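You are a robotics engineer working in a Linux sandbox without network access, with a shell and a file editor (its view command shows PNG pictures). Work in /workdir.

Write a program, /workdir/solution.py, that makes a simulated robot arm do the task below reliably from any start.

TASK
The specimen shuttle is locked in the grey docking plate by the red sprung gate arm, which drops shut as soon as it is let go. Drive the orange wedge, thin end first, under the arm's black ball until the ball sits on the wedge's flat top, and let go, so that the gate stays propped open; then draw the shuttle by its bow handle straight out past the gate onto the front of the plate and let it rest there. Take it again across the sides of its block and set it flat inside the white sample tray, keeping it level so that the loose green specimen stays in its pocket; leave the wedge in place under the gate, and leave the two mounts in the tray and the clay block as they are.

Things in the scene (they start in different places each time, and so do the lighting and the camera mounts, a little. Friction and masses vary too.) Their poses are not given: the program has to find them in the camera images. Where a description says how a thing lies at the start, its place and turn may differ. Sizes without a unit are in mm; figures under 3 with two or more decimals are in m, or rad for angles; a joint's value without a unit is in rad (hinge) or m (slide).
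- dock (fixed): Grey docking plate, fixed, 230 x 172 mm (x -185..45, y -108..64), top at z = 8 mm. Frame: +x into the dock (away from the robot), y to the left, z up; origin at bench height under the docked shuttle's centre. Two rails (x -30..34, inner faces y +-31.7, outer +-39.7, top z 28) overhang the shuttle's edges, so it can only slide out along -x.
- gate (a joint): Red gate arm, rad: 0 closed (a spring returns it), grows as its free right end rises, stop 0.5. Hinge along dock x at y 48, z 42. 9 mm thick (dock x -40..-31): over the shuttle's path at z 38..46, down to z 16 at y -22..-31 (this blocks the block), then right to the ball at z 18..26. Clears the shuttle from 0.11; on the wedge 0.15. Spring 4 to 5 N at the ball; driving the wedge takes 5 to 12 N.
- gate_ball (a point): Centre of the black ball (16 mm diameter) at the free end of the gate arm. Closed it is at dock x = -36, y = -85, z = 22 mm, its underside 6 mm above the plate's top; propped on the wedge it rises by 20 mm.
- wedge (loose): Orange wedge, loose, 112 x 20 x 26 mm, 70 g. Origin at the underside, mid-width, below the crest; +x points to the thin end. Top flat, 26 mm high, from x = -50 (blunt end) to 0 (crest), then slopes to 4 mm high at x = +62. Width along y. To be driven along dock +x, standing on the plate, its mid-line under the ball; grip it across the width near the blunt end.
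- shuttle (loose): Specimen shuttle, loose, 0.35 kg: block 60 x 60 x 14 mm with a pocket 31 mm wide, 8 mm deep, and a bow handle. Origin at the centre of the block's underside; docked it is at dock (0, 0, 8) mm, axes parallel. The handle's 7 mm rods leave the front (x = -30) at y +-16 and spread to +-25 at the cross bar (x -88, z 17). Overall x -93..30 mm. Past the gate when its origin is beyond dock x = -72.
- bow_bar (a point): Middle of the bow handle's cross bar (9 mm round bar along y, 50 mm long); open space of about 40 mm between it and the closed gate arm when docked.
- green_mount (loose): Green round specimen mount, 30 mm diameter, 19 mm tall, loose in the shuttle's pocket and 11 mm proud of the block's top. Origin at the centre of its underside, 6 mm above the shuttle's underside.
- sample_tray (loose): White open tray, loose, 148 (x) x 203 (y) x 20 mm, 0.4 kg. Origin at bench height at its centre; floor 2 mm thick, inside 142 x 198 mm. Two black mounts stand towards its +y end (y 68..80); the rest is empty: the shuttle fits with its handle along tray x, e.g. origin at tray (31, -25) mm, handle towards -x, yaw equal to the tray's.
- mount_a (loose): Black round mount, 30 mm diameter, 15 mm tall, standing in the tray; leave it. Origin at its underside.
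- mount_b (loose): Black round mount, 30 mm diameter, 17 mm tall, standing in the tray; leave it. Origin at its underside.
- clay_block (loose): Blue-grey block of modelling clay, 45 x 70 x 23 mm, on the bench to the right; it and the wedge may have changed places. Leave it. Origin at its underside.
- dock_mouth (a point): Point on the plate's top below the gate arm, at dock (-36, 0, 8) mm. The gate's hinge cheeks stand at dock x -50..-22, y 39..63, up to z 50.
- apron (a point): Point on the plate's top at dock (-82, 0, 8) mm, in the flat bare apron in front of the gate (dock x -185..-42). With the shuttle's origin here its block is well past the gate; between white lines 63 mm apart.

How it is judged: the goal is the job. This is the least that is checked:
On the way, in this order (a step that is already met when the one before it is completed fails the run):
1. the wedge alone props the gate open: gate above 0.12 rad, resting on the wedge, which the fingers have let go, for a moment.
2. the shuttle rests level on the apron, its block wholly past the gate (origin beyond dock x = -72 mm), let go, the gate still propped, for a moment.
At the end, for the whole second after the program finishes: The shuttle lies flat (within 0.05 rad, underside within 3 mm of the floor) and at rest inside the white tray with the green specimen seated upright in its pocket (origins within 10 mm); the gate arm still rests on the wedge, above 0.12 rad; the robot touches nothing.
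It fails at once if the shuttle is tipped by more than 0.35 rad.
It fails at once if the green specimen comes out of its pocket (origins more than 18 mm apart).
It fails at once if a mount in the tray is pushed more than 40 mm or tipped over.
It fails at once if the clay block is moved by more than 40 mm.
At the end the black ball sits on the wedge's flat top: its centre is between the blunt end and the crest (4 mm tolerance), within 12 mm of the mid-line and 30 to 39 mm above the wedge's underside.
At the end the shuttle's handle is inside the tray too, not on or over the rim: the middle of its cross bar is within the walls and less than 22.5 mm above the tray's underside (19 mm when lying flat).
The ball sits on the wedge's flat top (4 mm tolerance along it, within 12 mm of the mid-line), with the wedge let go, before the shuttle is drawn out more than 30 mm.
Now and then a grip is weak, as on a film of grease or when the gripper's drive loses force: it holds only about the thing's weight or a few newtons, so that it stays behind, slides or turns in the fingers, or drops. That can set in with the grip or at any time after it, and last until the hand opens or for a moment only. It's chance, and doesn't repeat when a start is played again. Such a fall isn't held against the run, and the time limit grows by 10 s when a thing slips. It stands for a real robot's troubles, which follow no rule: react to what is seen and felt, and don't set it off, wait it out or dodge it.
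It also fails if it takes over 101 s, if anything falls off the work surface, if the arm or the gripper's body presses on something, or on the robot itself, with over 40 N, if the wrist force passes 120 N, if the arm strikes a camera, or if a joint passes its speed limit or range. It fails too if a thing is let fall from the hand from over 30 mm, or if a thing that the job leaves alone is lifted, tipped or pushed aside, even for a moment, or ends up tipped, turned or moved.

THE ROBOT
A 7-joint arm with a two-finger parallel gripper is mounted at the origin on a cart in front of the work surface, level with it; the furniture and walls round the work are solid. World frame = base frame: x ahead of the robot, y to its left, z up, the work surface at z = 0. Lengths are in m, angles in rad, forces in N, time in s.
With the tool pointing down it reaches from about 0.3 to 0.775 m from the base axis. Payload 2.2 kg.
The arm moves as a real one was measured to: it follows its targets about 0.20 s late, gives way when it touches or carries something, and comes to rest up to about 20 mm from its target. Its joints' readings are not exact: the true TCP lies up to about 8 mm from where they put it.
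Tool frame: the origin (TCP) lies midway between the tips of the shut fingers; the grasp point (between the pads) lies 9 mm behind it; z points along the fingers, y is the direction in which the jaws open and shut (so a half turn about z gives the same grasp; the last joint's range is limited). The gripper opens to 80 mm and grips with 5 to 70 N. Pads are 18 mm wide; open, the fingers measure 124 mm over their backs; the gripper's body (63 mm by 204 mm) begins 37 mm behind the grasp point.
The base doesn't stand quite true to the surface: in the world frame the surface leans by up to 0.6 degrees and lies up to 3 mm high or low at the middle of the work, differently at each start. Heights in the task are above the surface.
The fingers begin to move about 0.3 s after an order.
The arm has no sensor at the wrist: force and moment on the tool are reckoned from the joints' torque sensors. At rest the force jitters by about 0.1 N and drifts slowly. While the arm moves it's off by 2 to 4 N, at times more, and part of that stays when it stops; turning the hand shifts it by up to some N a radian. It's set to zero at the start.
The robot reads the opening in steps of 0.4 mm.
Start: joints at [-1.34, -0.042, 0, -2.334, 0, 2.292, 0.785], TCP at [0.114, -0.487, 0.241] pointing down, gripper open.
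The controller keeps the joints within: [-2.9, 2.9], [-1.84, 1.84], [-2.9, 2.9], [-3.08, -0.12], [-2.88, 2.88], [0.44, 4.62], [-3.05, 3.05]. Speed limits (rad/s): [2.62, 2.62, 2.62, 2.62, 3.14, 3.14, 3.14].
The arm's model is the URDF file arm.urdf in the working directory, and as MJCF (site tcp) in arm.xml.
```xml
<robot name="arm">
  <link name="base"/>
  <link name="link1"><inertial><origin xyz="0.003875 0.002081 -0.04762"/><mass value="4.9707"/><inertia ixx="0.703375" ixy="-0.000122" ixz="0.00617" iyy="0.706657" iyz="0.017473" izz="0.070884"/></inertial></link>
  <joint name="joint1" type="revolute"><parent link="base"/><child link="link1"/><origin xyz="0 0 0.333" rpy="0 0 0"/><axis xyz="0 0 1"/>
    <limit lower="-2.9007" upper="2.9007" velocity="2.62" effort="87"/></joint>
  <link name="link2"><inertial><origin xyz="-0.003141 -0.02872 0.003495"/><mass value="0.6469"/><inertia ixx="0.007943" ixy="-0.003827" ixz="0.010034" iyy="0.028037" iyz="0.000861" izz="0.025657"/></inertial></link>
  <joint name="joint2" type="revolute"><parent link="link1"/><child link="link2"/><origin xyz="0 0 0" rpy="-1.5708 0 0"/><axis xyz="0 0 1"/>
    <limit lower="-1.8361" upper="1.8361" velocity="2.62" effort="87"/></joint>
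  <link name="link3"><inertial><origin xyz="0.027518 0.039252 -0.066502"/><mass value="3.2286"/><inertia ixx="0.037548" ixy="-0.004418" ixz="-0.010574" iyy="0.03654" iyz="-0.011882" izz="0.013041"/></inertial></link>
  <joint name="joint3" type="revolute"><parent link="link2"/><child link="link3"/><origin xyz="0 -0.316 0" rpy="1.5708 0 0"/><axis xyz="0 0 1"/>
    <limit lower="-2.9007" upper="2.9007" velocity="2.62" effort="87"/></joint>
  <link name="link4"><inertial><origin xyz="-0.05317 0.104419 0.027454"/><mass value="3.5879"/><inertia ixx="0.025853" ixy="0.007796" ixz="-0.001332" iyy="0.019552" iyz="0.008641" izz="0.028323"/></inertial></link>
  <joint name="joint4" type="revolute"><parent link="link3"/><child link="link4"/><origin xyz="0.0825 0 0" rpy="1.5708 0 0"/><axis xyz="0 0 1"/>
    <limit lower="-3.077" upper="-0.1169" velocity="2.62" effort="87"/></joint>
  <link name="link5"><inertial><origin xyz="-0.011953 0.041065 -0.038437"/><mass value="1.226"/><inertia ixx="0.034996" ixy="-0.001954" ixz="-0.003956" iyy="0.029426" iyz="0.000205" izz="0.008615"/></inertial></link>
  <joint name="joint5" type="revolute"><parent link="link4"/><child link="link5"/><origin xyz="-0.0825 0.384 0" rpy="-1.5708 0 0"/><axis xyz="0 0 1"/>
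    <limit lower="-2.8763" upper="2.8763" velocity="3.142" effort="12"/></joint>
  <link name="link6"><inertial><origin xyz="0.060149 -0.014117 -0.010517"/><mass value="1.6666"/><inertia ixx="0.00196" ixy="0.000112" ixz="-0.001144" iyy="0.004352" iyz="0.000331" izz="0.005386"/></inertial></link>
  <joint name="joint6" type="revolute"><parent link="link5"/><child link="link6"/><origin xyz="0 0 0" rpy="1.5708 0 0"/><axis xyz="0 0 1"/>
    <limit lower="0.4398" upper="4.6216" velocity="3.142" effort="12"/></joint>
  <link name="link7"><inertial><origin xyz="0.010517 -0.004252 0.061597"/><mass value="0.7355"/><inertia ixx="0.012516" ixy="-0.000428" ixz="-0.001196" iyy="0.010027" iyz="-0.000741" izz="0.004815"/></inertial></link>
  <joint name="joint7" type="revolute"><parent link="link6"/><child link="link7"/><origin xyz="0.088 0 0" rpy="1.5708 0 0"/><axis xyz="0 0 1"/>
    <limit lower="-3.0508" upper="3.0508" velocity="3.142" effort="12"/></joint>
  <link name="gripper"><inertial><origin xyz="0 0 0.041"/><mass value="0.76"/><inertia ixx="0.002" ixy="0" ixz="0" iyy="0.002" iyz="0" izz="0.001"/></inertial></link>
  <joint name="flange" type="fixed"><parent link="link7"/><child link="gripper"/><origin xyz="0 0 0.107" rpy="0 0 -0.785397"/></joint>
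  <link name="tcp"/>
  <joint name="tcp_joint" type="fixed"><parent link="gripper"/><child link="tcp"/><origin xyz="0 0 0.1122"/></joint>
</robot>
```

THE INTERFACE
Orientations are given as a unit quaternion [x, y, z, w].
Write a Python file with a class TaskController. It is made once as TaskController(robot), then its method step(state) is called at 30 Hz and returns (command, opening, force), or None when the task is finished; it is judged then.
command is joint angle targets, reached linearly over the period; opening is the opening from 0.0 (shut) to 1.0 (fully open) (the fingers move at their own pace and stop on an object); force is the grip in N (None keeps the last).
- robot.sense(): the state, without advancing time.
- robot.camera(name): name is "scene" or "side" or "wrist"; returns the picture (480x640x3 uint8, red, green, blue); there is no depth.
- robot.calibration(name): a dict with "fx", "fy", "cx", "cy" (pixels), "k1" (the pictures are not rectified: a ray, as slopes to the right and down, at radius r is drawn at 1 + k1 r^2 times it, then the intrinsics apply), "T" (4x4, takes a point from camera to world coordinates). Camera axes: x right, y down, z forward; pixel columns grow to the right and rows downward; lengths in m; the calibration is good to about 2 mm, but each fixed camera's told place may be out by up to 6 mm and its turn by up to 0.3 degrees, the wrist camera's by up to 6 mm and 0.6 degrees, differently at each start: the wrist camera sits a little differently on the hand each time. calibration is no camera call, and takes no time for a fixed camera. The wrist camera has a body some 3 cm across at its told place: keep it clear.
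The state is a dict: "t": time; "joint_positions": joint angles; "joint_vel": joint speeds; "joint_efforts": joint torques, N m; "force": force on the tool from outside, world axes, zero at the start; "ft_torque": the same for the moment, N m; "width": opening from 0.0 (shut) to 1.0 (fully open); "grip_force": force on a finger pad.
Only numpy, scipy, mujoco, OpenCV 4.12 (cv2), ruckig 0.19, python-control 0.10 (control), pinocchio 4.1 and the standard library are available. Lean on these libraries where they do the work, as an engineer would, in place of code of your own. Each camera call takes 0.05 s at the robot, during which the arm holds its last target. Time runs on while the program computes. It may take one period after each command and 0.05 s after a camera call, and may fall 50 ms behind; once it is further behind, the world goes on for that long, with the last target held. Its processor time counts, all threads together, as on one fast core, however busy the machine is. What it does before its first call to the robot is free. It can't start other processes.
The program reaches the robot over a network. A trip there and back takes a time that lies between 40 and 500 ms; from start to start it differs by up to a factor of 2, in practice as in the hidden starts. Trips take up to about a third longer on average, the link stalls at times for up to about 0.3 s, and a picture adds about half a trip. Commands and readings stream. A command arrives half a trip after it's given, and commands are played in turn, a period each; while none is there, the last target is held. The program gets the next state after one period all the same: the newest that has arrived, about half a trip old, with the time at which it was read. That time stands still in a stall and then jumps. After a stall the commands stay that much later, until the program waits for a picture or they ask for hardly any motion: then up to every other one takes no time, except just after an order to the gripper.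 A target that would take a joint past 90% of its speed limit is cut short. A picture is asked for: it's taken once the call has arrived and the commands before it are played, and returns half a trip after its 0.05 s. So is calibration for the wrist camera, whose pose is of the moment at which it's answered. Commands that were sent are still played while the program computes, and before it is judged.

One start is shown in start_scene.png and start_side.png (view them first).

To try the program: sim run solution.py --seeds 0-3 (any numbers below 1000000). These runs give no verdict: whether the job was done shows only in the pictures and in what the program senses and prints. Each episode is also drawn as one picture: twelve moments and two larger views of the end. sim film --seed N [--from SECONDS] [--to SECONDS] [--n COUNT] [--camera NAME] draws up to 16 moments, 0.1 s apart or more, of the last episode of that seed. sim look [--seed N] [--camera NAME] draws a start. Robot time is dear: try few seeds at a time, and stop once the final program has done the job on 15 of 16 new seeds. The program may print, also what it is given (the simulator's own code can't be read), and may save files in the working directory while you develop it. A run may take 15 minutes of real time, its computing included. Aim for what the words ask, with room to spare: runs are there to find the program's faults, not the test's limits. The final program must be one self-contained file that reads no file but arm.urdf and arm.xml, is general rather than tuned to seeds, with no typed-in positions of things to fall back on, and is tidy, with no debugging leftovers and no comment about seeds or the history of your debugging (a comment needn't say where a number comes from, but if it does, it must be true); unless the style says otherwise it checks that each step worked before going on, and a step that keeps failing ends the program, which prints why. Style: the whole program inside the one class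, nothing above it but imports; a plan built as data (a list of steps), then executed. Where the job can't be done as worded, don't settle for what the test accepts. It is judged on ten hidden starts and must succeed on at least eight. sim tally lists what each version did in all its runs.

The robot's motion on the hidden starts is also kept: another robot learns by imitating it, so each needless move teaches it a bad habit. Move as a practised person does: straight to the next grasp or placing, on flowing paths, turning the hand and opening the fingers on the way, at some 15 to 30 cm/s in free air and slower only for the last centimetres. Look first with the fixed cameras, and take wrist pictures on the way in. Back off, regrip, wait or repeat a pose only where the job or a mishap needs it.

View /workdir/start_scene.png

View /workdir/start_side.png

```bash
cd /workdir; ls -la; cat arm.xml; sim --help; sim run --help; sim look --help; sim film --help; nproc; python -V
```

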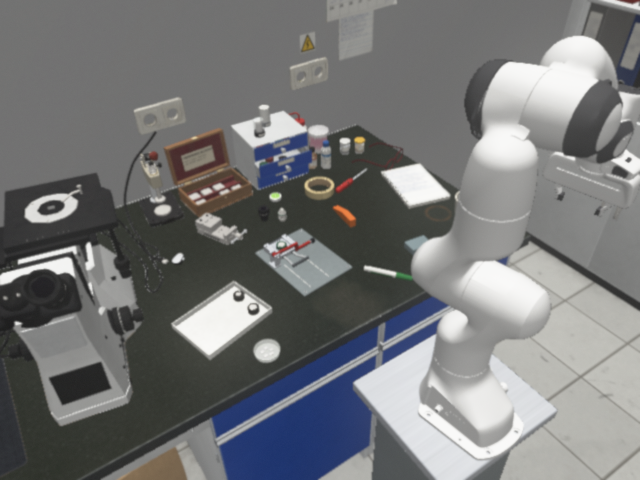

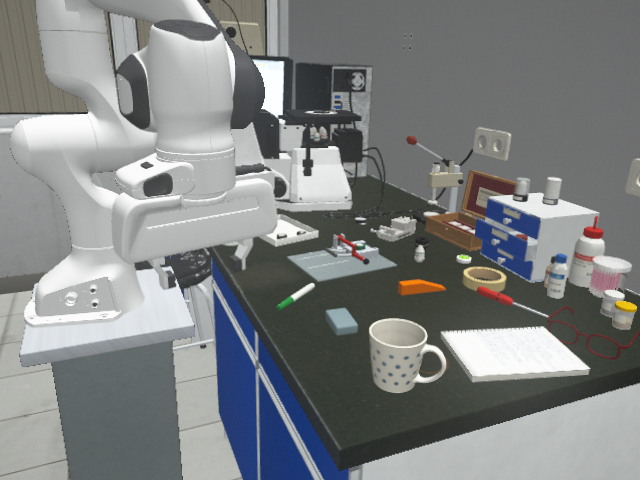

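```text
total 804
drwxr-xr-x  3 agent agent   4096 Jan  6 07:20 .
drwxr-xr-x 23 root  root    4096 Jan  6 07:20 ..
-rw-r--r--  1 agent agent   3568 Jan  1  1970 arm.urdf
-rw-r--r--  1 agent agent   2539 Jan  1  1970 arm.xml
drwxr-xr-x  2 agent agent   4096 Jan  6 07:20 pics
-rw-r--r--  1 agent agent 374208 Jan  1  1970 start_scene.png
-rw-r--r--  1 agent agent 422792 Jan  1  1970 start_side.png
<mujoco model="arm">
  <compiler angle="radian" eulerseq="XYZ"/>
  <worldbody>
    <body name="link1" pos="0 0 0.333" euler="0 0 0">
      <joint name="joint1" axis="0 0 1" range="-2.9007 2.9007" armature="0.159"/>
      <inertial pos="0.003875 0.002081 -0.04762" mass="4.9707" fullinertia="0.703375 0.706657 0.070884 -0.000122 0.00617 0.017473"/>
      <body name="link2" pos="0 0 0" euler="-1.5708 0 0">
        <joint name="joint2" axis="0 0 1" range="-1.8361 1.8361" armature="0.119"/>
        <inertial pos="-0.003141 -0.02872 0.003495" mass="0.6469" fullinertia="0.007943 0.028037 0.025657 -0.003827 0.010034 0.000861"/>
        <body name="link3" pos="0 -0.316 0" euler="1.5708 0 0">
          <joint name="joint3" axis="0 0 1" range="-2.9007 2.9007" armature="0.101"/>
          <inertial pos="0.027518 0.039252 -0.066502" mass="3.2286" fullinertia="0.037548 0.03654 0.013041 -0.004418 -0.010574 -0.011882"/>
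          <body name="link4" pos="0.0825 0 0" euler="1.5708 0 0">
            <joint name="joint4" axis="0 0 1" range="-3.077 -0.1169" armature="0.0946"/>
            <inertial pos="-0.05317 0.104419 0.027454" mass="3.5879" fullinertia="0.025853 0.019552 0.028323 0.007796 -0.001332 0.008641"/>
            <body name="link5" pos="-0.0825 0.384 0" euler="-1.5708 0 0">
              <joint name="joint5" axis="0 0 1" range="-2.8763 2.8763" armature="0.0529"/>
              <inertial pos="-0.011953 0.041065 -0.038437" mass="1.226" fullinertia="0.034996 0.029426 0.008615 -0.001954 -0.003956 0.000205"/>
              <body name="link6" pos="0 0 0" euler="1.5708 0 0">
                <joint name="joint6" axis="0 0 1" range="0.4398 4.6216" armature="0.0323"/>
                <inertial pos="0.060149 -0.014117 -0.010517" mass="1.6666" fullinertia="0.00196 0.004352 0.005386 0.000112 -0.001144 0.000331"/>
                <body name="link7" pos="0.088 0 0" euler="1.5708 0 0">
                  <joint name="joint7" axis="0 0 1" range="-3.0508 3.0508" armature="0.027"/>
                  <inertial pos="0.010517 -0.004252 0.061597" mass="0.7355" fullinertia="0.012516 0.010027 0.004815 -0.000428 -0.001196 -0.000741"/>
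                  <body name="gripper" pos="0 0 0.107" euler="0 0 -0.785397">
                    <inertial pos="0 0 0.041" mass="0.76" diaginertia="0.002 0.002 0.001"/>
                    <site name="tcp" pos="0 0 0.1122"/>
                  </body>
                </body>
              </body>
            </body>
          </body>
        </body>
      </body>
    </body>
  </worldbody>
</mujoco>usage: sim [-h] {run,look,film,tally} ...

positional arguments:
  {run,look,film,tally}

options:
  -h, --help            show this help message and exit
usage: sim run [-h] [--seeds SEEDS] [--film] program

positional arguments:
  program

options:
  -h, --help     show this help message and exit
  --seeds SEEDS
  --film
usage: sim look [-h] [--seed SEED] [--camera CAMERA]

options:
  -h, --help       show this help message and exit
  --seed SEED
  --camera CAMERA
usage: sim film [-h] [--seed SEED] [--from START] [--to STOP] [--n N]
                [--camera CAMERA]

options:
  -h, --help       show this help message and exit
  --seed SEED
  --from START
  --to STOP
  --n N
  --camera CAMERA
4
Python 3.13.15
```

```bash
cd /workdir; for s in 1 2 3; do sim look --seed $s; done; sim look --seed 1 --camera wrist; sim look --seed 1 --camera side; ls -la pics; sim tally; python -c "
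import PIL; print(PIL.__version__)"; python -c "import matplotlib"; pip list 2>/dev/null
```

```text
picture: /workdir/pics/look_1.png
picture: /workdir/pics/look_2.png
picture: /workdir/pics/look_3.png
picture: /workdir/pics/look_4.png
picture: /workdir/pics/look_5.png
total 1932
drwxr-xr-x 2 agent agent   4096 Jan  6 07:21 .
drwxr-xr-x 3 agent agent   4096 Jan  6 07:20 ..
-rw-r--r-- 1 agent agent 381989 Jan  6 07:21 look_1.png
-rw-r--r-- 1 agent agent 387505 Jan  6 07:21 look_2.png
-rw-r--r-- 1 agent agent 383111 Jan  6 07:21 look_3.png
-rw-r--r-- 1 agent agent 364623 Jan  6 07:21 look_4.png
-rw-r--r-- 1 agent agent 439334 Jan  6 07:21 look_5.png
no runs yet
12.3.0
```

```bash
cd /workdir; python -c "
import cv2,numpy as np
a=[cv2.imread(f'pics/look_{i}.png') for i in range(1,6)]
print([x.shape for x in a])
cv2.imwrite('m.png',np.vstack([np.hstack(a[:3]),np.hstack(a[3:]+[a[0]*0])]))"
```

View /workdir/m.png

```text
[(480, 640, 3), (480, 640, 3), (480, 640, 3), (480, 640, 3), (480, 640, 3)]
```

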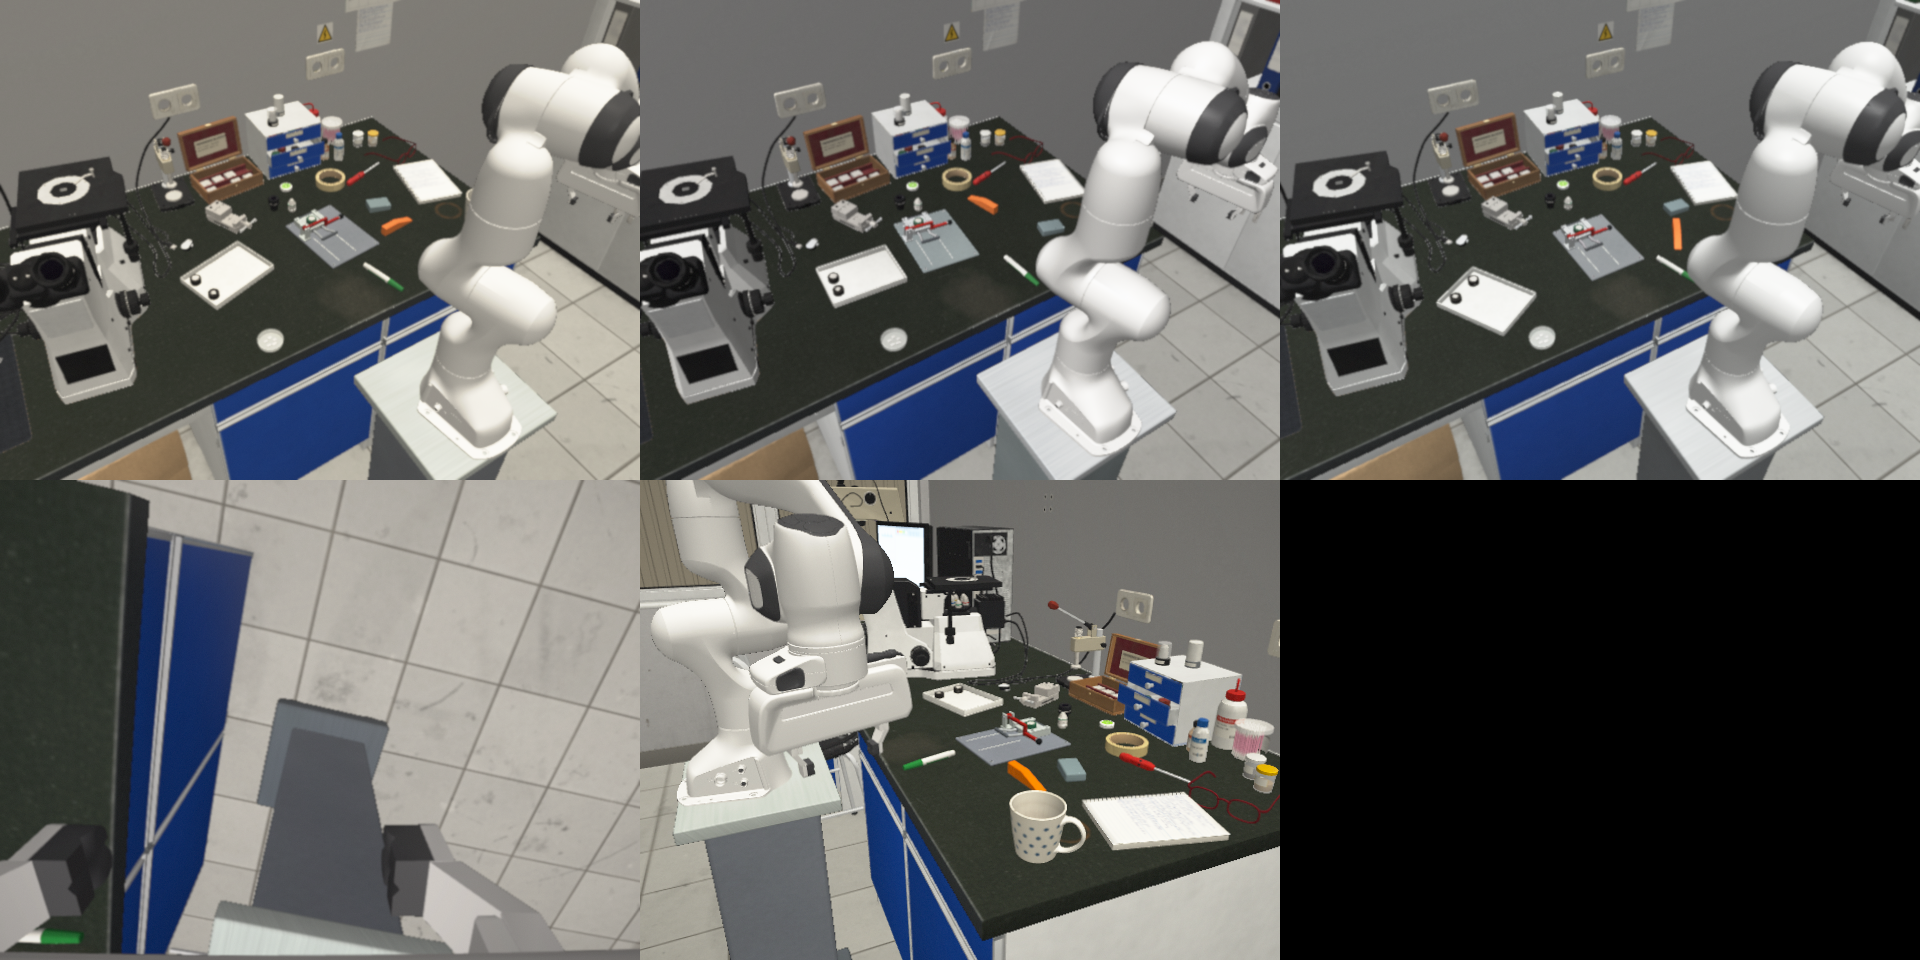

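```bash
cd /workdir; mkdir -p data; cat > cap0.py <<'E'
import numpy as np, pickle, os, time
class TaskController:
    def __init__(s, robot):
        s.r=robot
    def step(s, st):
        r=s.r; d={'st':st}
        for c in ('scene','side','wrist'):
            d[c]=(r.camera(c), r.calibration(c)); print(c, r.sense()['t'])
        n=len([f for f in os.listdir('data') if f.startswith('f')])
        pickle.dump(d,open(f'data/f{time.time():.3f}.pkl','wb'))
        if n==0: print(st, [d[c][1] for c in ('scene','side','wrist')])
        return None
E
sim run cap0.py --seeds 0-11; ls data pics
```

```text
seed 0: ran (2.68 s)
  peaks (forces smoothed over 0.04 s; joint_speed as a share of its limit): {'wrist_N': 0.05, 'joint_speed': 0.0}
  printed:
    scene 0.2667
    side 0.6417
    wrist 1.2667
seed 1: ran (2.25 s)
  peaks (forces smoothed over 0.04 s; joint_speed as a share of its limit): {'wrist_N': 0.05, 'joint_speed': 0.0}
  printed:
    scene 0.1917
    side 0.4667
    wrist 0.875
    {'t': 0.0, 'joint_positions': array([-1.34009892e+00, -3.88026080e-02,  1.01097603e-04, -2.33825236e+00,
            1.46314968e-06,  2.29209723e+00,  7.85397616e-01]), 'joint_vel': array([-0.00223932, -0.00016648,  0.00265875,  0.0019102 ,  0.0015786 ,
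            0.00160433,  0.0010917 ]), 'joint_efforts': array([  0.19847184, -27.53295466,   0.22063286,  21.63420901,
             0.48945127,   2.5462473 ,   0.04484456]), 'force': array([0., 0., 0.]), 'ft_torque': array([ 0.00406871, -0.00930901,  0.00275417]), 'grip_force': 0.0, 'width': 0.9977142857142857} [{'fx': 543.7268159670158, 'fy': 543.7268159670158, 'cx': 315.4711839796145, 'cy': 248.16085185852643, 'k1': 0.056554401981471866, 'T': array([[-5.15113431e-01, -5.74247946e-01,  6.36315527e-01,
            -4.25202138e-01],
           [-8.57121995e-01,  3.45279812e-01, -3.82261345e-01,
             6.09008308e-01],
           [-1.94113086e-04, -7.42307987e-01, -6.70058814e-01,
             1.04229540e+00],
           [ 0.00000000e+00,  0.00000000e+00,  0.00000000e+00,
             1.00000000e+00]])}, {'fx': 525.5249253722486, 'fy': 525.5249253722486, 'cx': 322.96887116698537, 'cy': 242.87938603406715, 'k1': 0.039942282218732174, 'T': array([[ 0.92264662, -0.16231091,  0.34982621,  0.0335398 ],
           [-0.38524562, -0.34657077,  0.85526283, -1.11219789],
           [-0.01757895, -0.92387438, -0.38229192,  0.54153576],
           [ 0.        ,  0.        ,  0.        ,  1.        ]])}, {'fx': 377.83593271001024, 'fy': 377.83593271001024, 'cx': 317.900357256516, 'cy': 229.59763972317543, 'k1': -0.0252299905904193, 'T': array([[-9.73435473e-01, -2.15964900e-01, -7.60430276e-02,
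             1.12190722e-01],
           [-2.28960735e-01,  9.17304350e-01,  3.25775552e-01,
            -5.57282875e-01],
           [-6.01484468e-04,  3.34532346e-01, -9.42384077e-01,
             3.30600822e-01],
           [ 0.00000000e+00,  0.00000000e+00,  0.00000000e+00,
             1.00000000e+00]])}]
seed 2: ran (2.18 s)
  peaks (forces smoothed over 0.04 s; joint_speed as a share of its limit): {'wrist_N': 0.05, 'joint_speed': 0.0}
  printed:
    scene 0.175
    side 0.4333
    wrist 0.8167
seed 3: ran (2.49 s)
  peaks (forces smoothed over 0.04 s; joint_speed as a share of its limit): {'wrist_N': 0.07, 'joint_speed': 0.0}
  printed:
    scene 0.2333
    side 0.575
    wrist 1.1
seed 4: ran (2.63 s)
  peaks (forces smoothed over 0.04 s; joint_speed as a share of its limit): {'wrist_N': 0.1, 'joint_speed': 0.0}
  printed:
    scene 0.2583
    side 0.65
    wrist 1.225
seed 5: ran (2.23 s)
  peaks (forces smoothed over 0.04 s; joint_speed as a share of its limit): {'wrist_N': 0.06, 'joint_speed': 0.0}
  printed:
    scene 0.1917
    side 0.45
    wrist 0.8667
seed 6: ran (2.24 s)
  peaks (forces smoothed over 0.04 s; joint_speed as a share of its limit): {'wrist_N': 0.05, 'joint_speed': 0.0}
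  printed:
    scene 0.1833
    side 0.4583
    wrist 0.8667
seed 7: ran (2.21 s)
  peaks (forces smoothed over 0.04 s; joint_speed as a share of its limit): {'wrist_N': 0.08, 'joint_speed': 0.0}
  printed:
    scene 0.1917
    side 0.45
    wrist 0.8417
seed 8: ran (2.65 s)
  peaks (forces smoothed over 0.04 s; joint_speed as a share of its limit): {'wrist_N': 0.07, 'joint_speed': 0.0}
  printed:
    scene 0.2917
    side 0.6583
    wrist 1.25
seed 9: ran (2.67 s)
  peaks (forces smoothed over 0.04 s; joint_speed as a share of its limit): {'wrist_N': 0.06, 'joint_speed': 0.0}
  printed:
    scene 0.2667
    side 0.6417
    wrist 1.2583
seed 10: ran (2.53 s)
  peaks (forces smoothed over 0.04 s; joint_speed as a share of its limit): {'wrist_N': 0.05, 'joint_speed': 0.0}
  printed:
    scene 0.2333
    side 0.5417
    wrist 1.1417
seed 11: ran (2.17 s)
  peaks (forces smoothed over 0.04 s; joint_speed as a share of its limit): {'wrist_N': 0.08, 'joint_speed': 0.0}
  printed:
    scene 0.1833
    side 0.4333
    wrist 0.8
12 run
data:
f1799220090.293.pkl
f1799220090.418.pkl
f1799220090.506.pkl
f1799220091.296.pkl
f1799220094.485.pkl
f1799220094.540.pkl
f1799220094.815.pkl
f1799220095.691.pkl
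f1799220098.878.pkl
f1799220098.978.pkl
f1799220099.270.pkl
f1799220099.989.pkl

pics:
look_1.png
look_2.png
look_3.png
look_4.png
look_5.png
```

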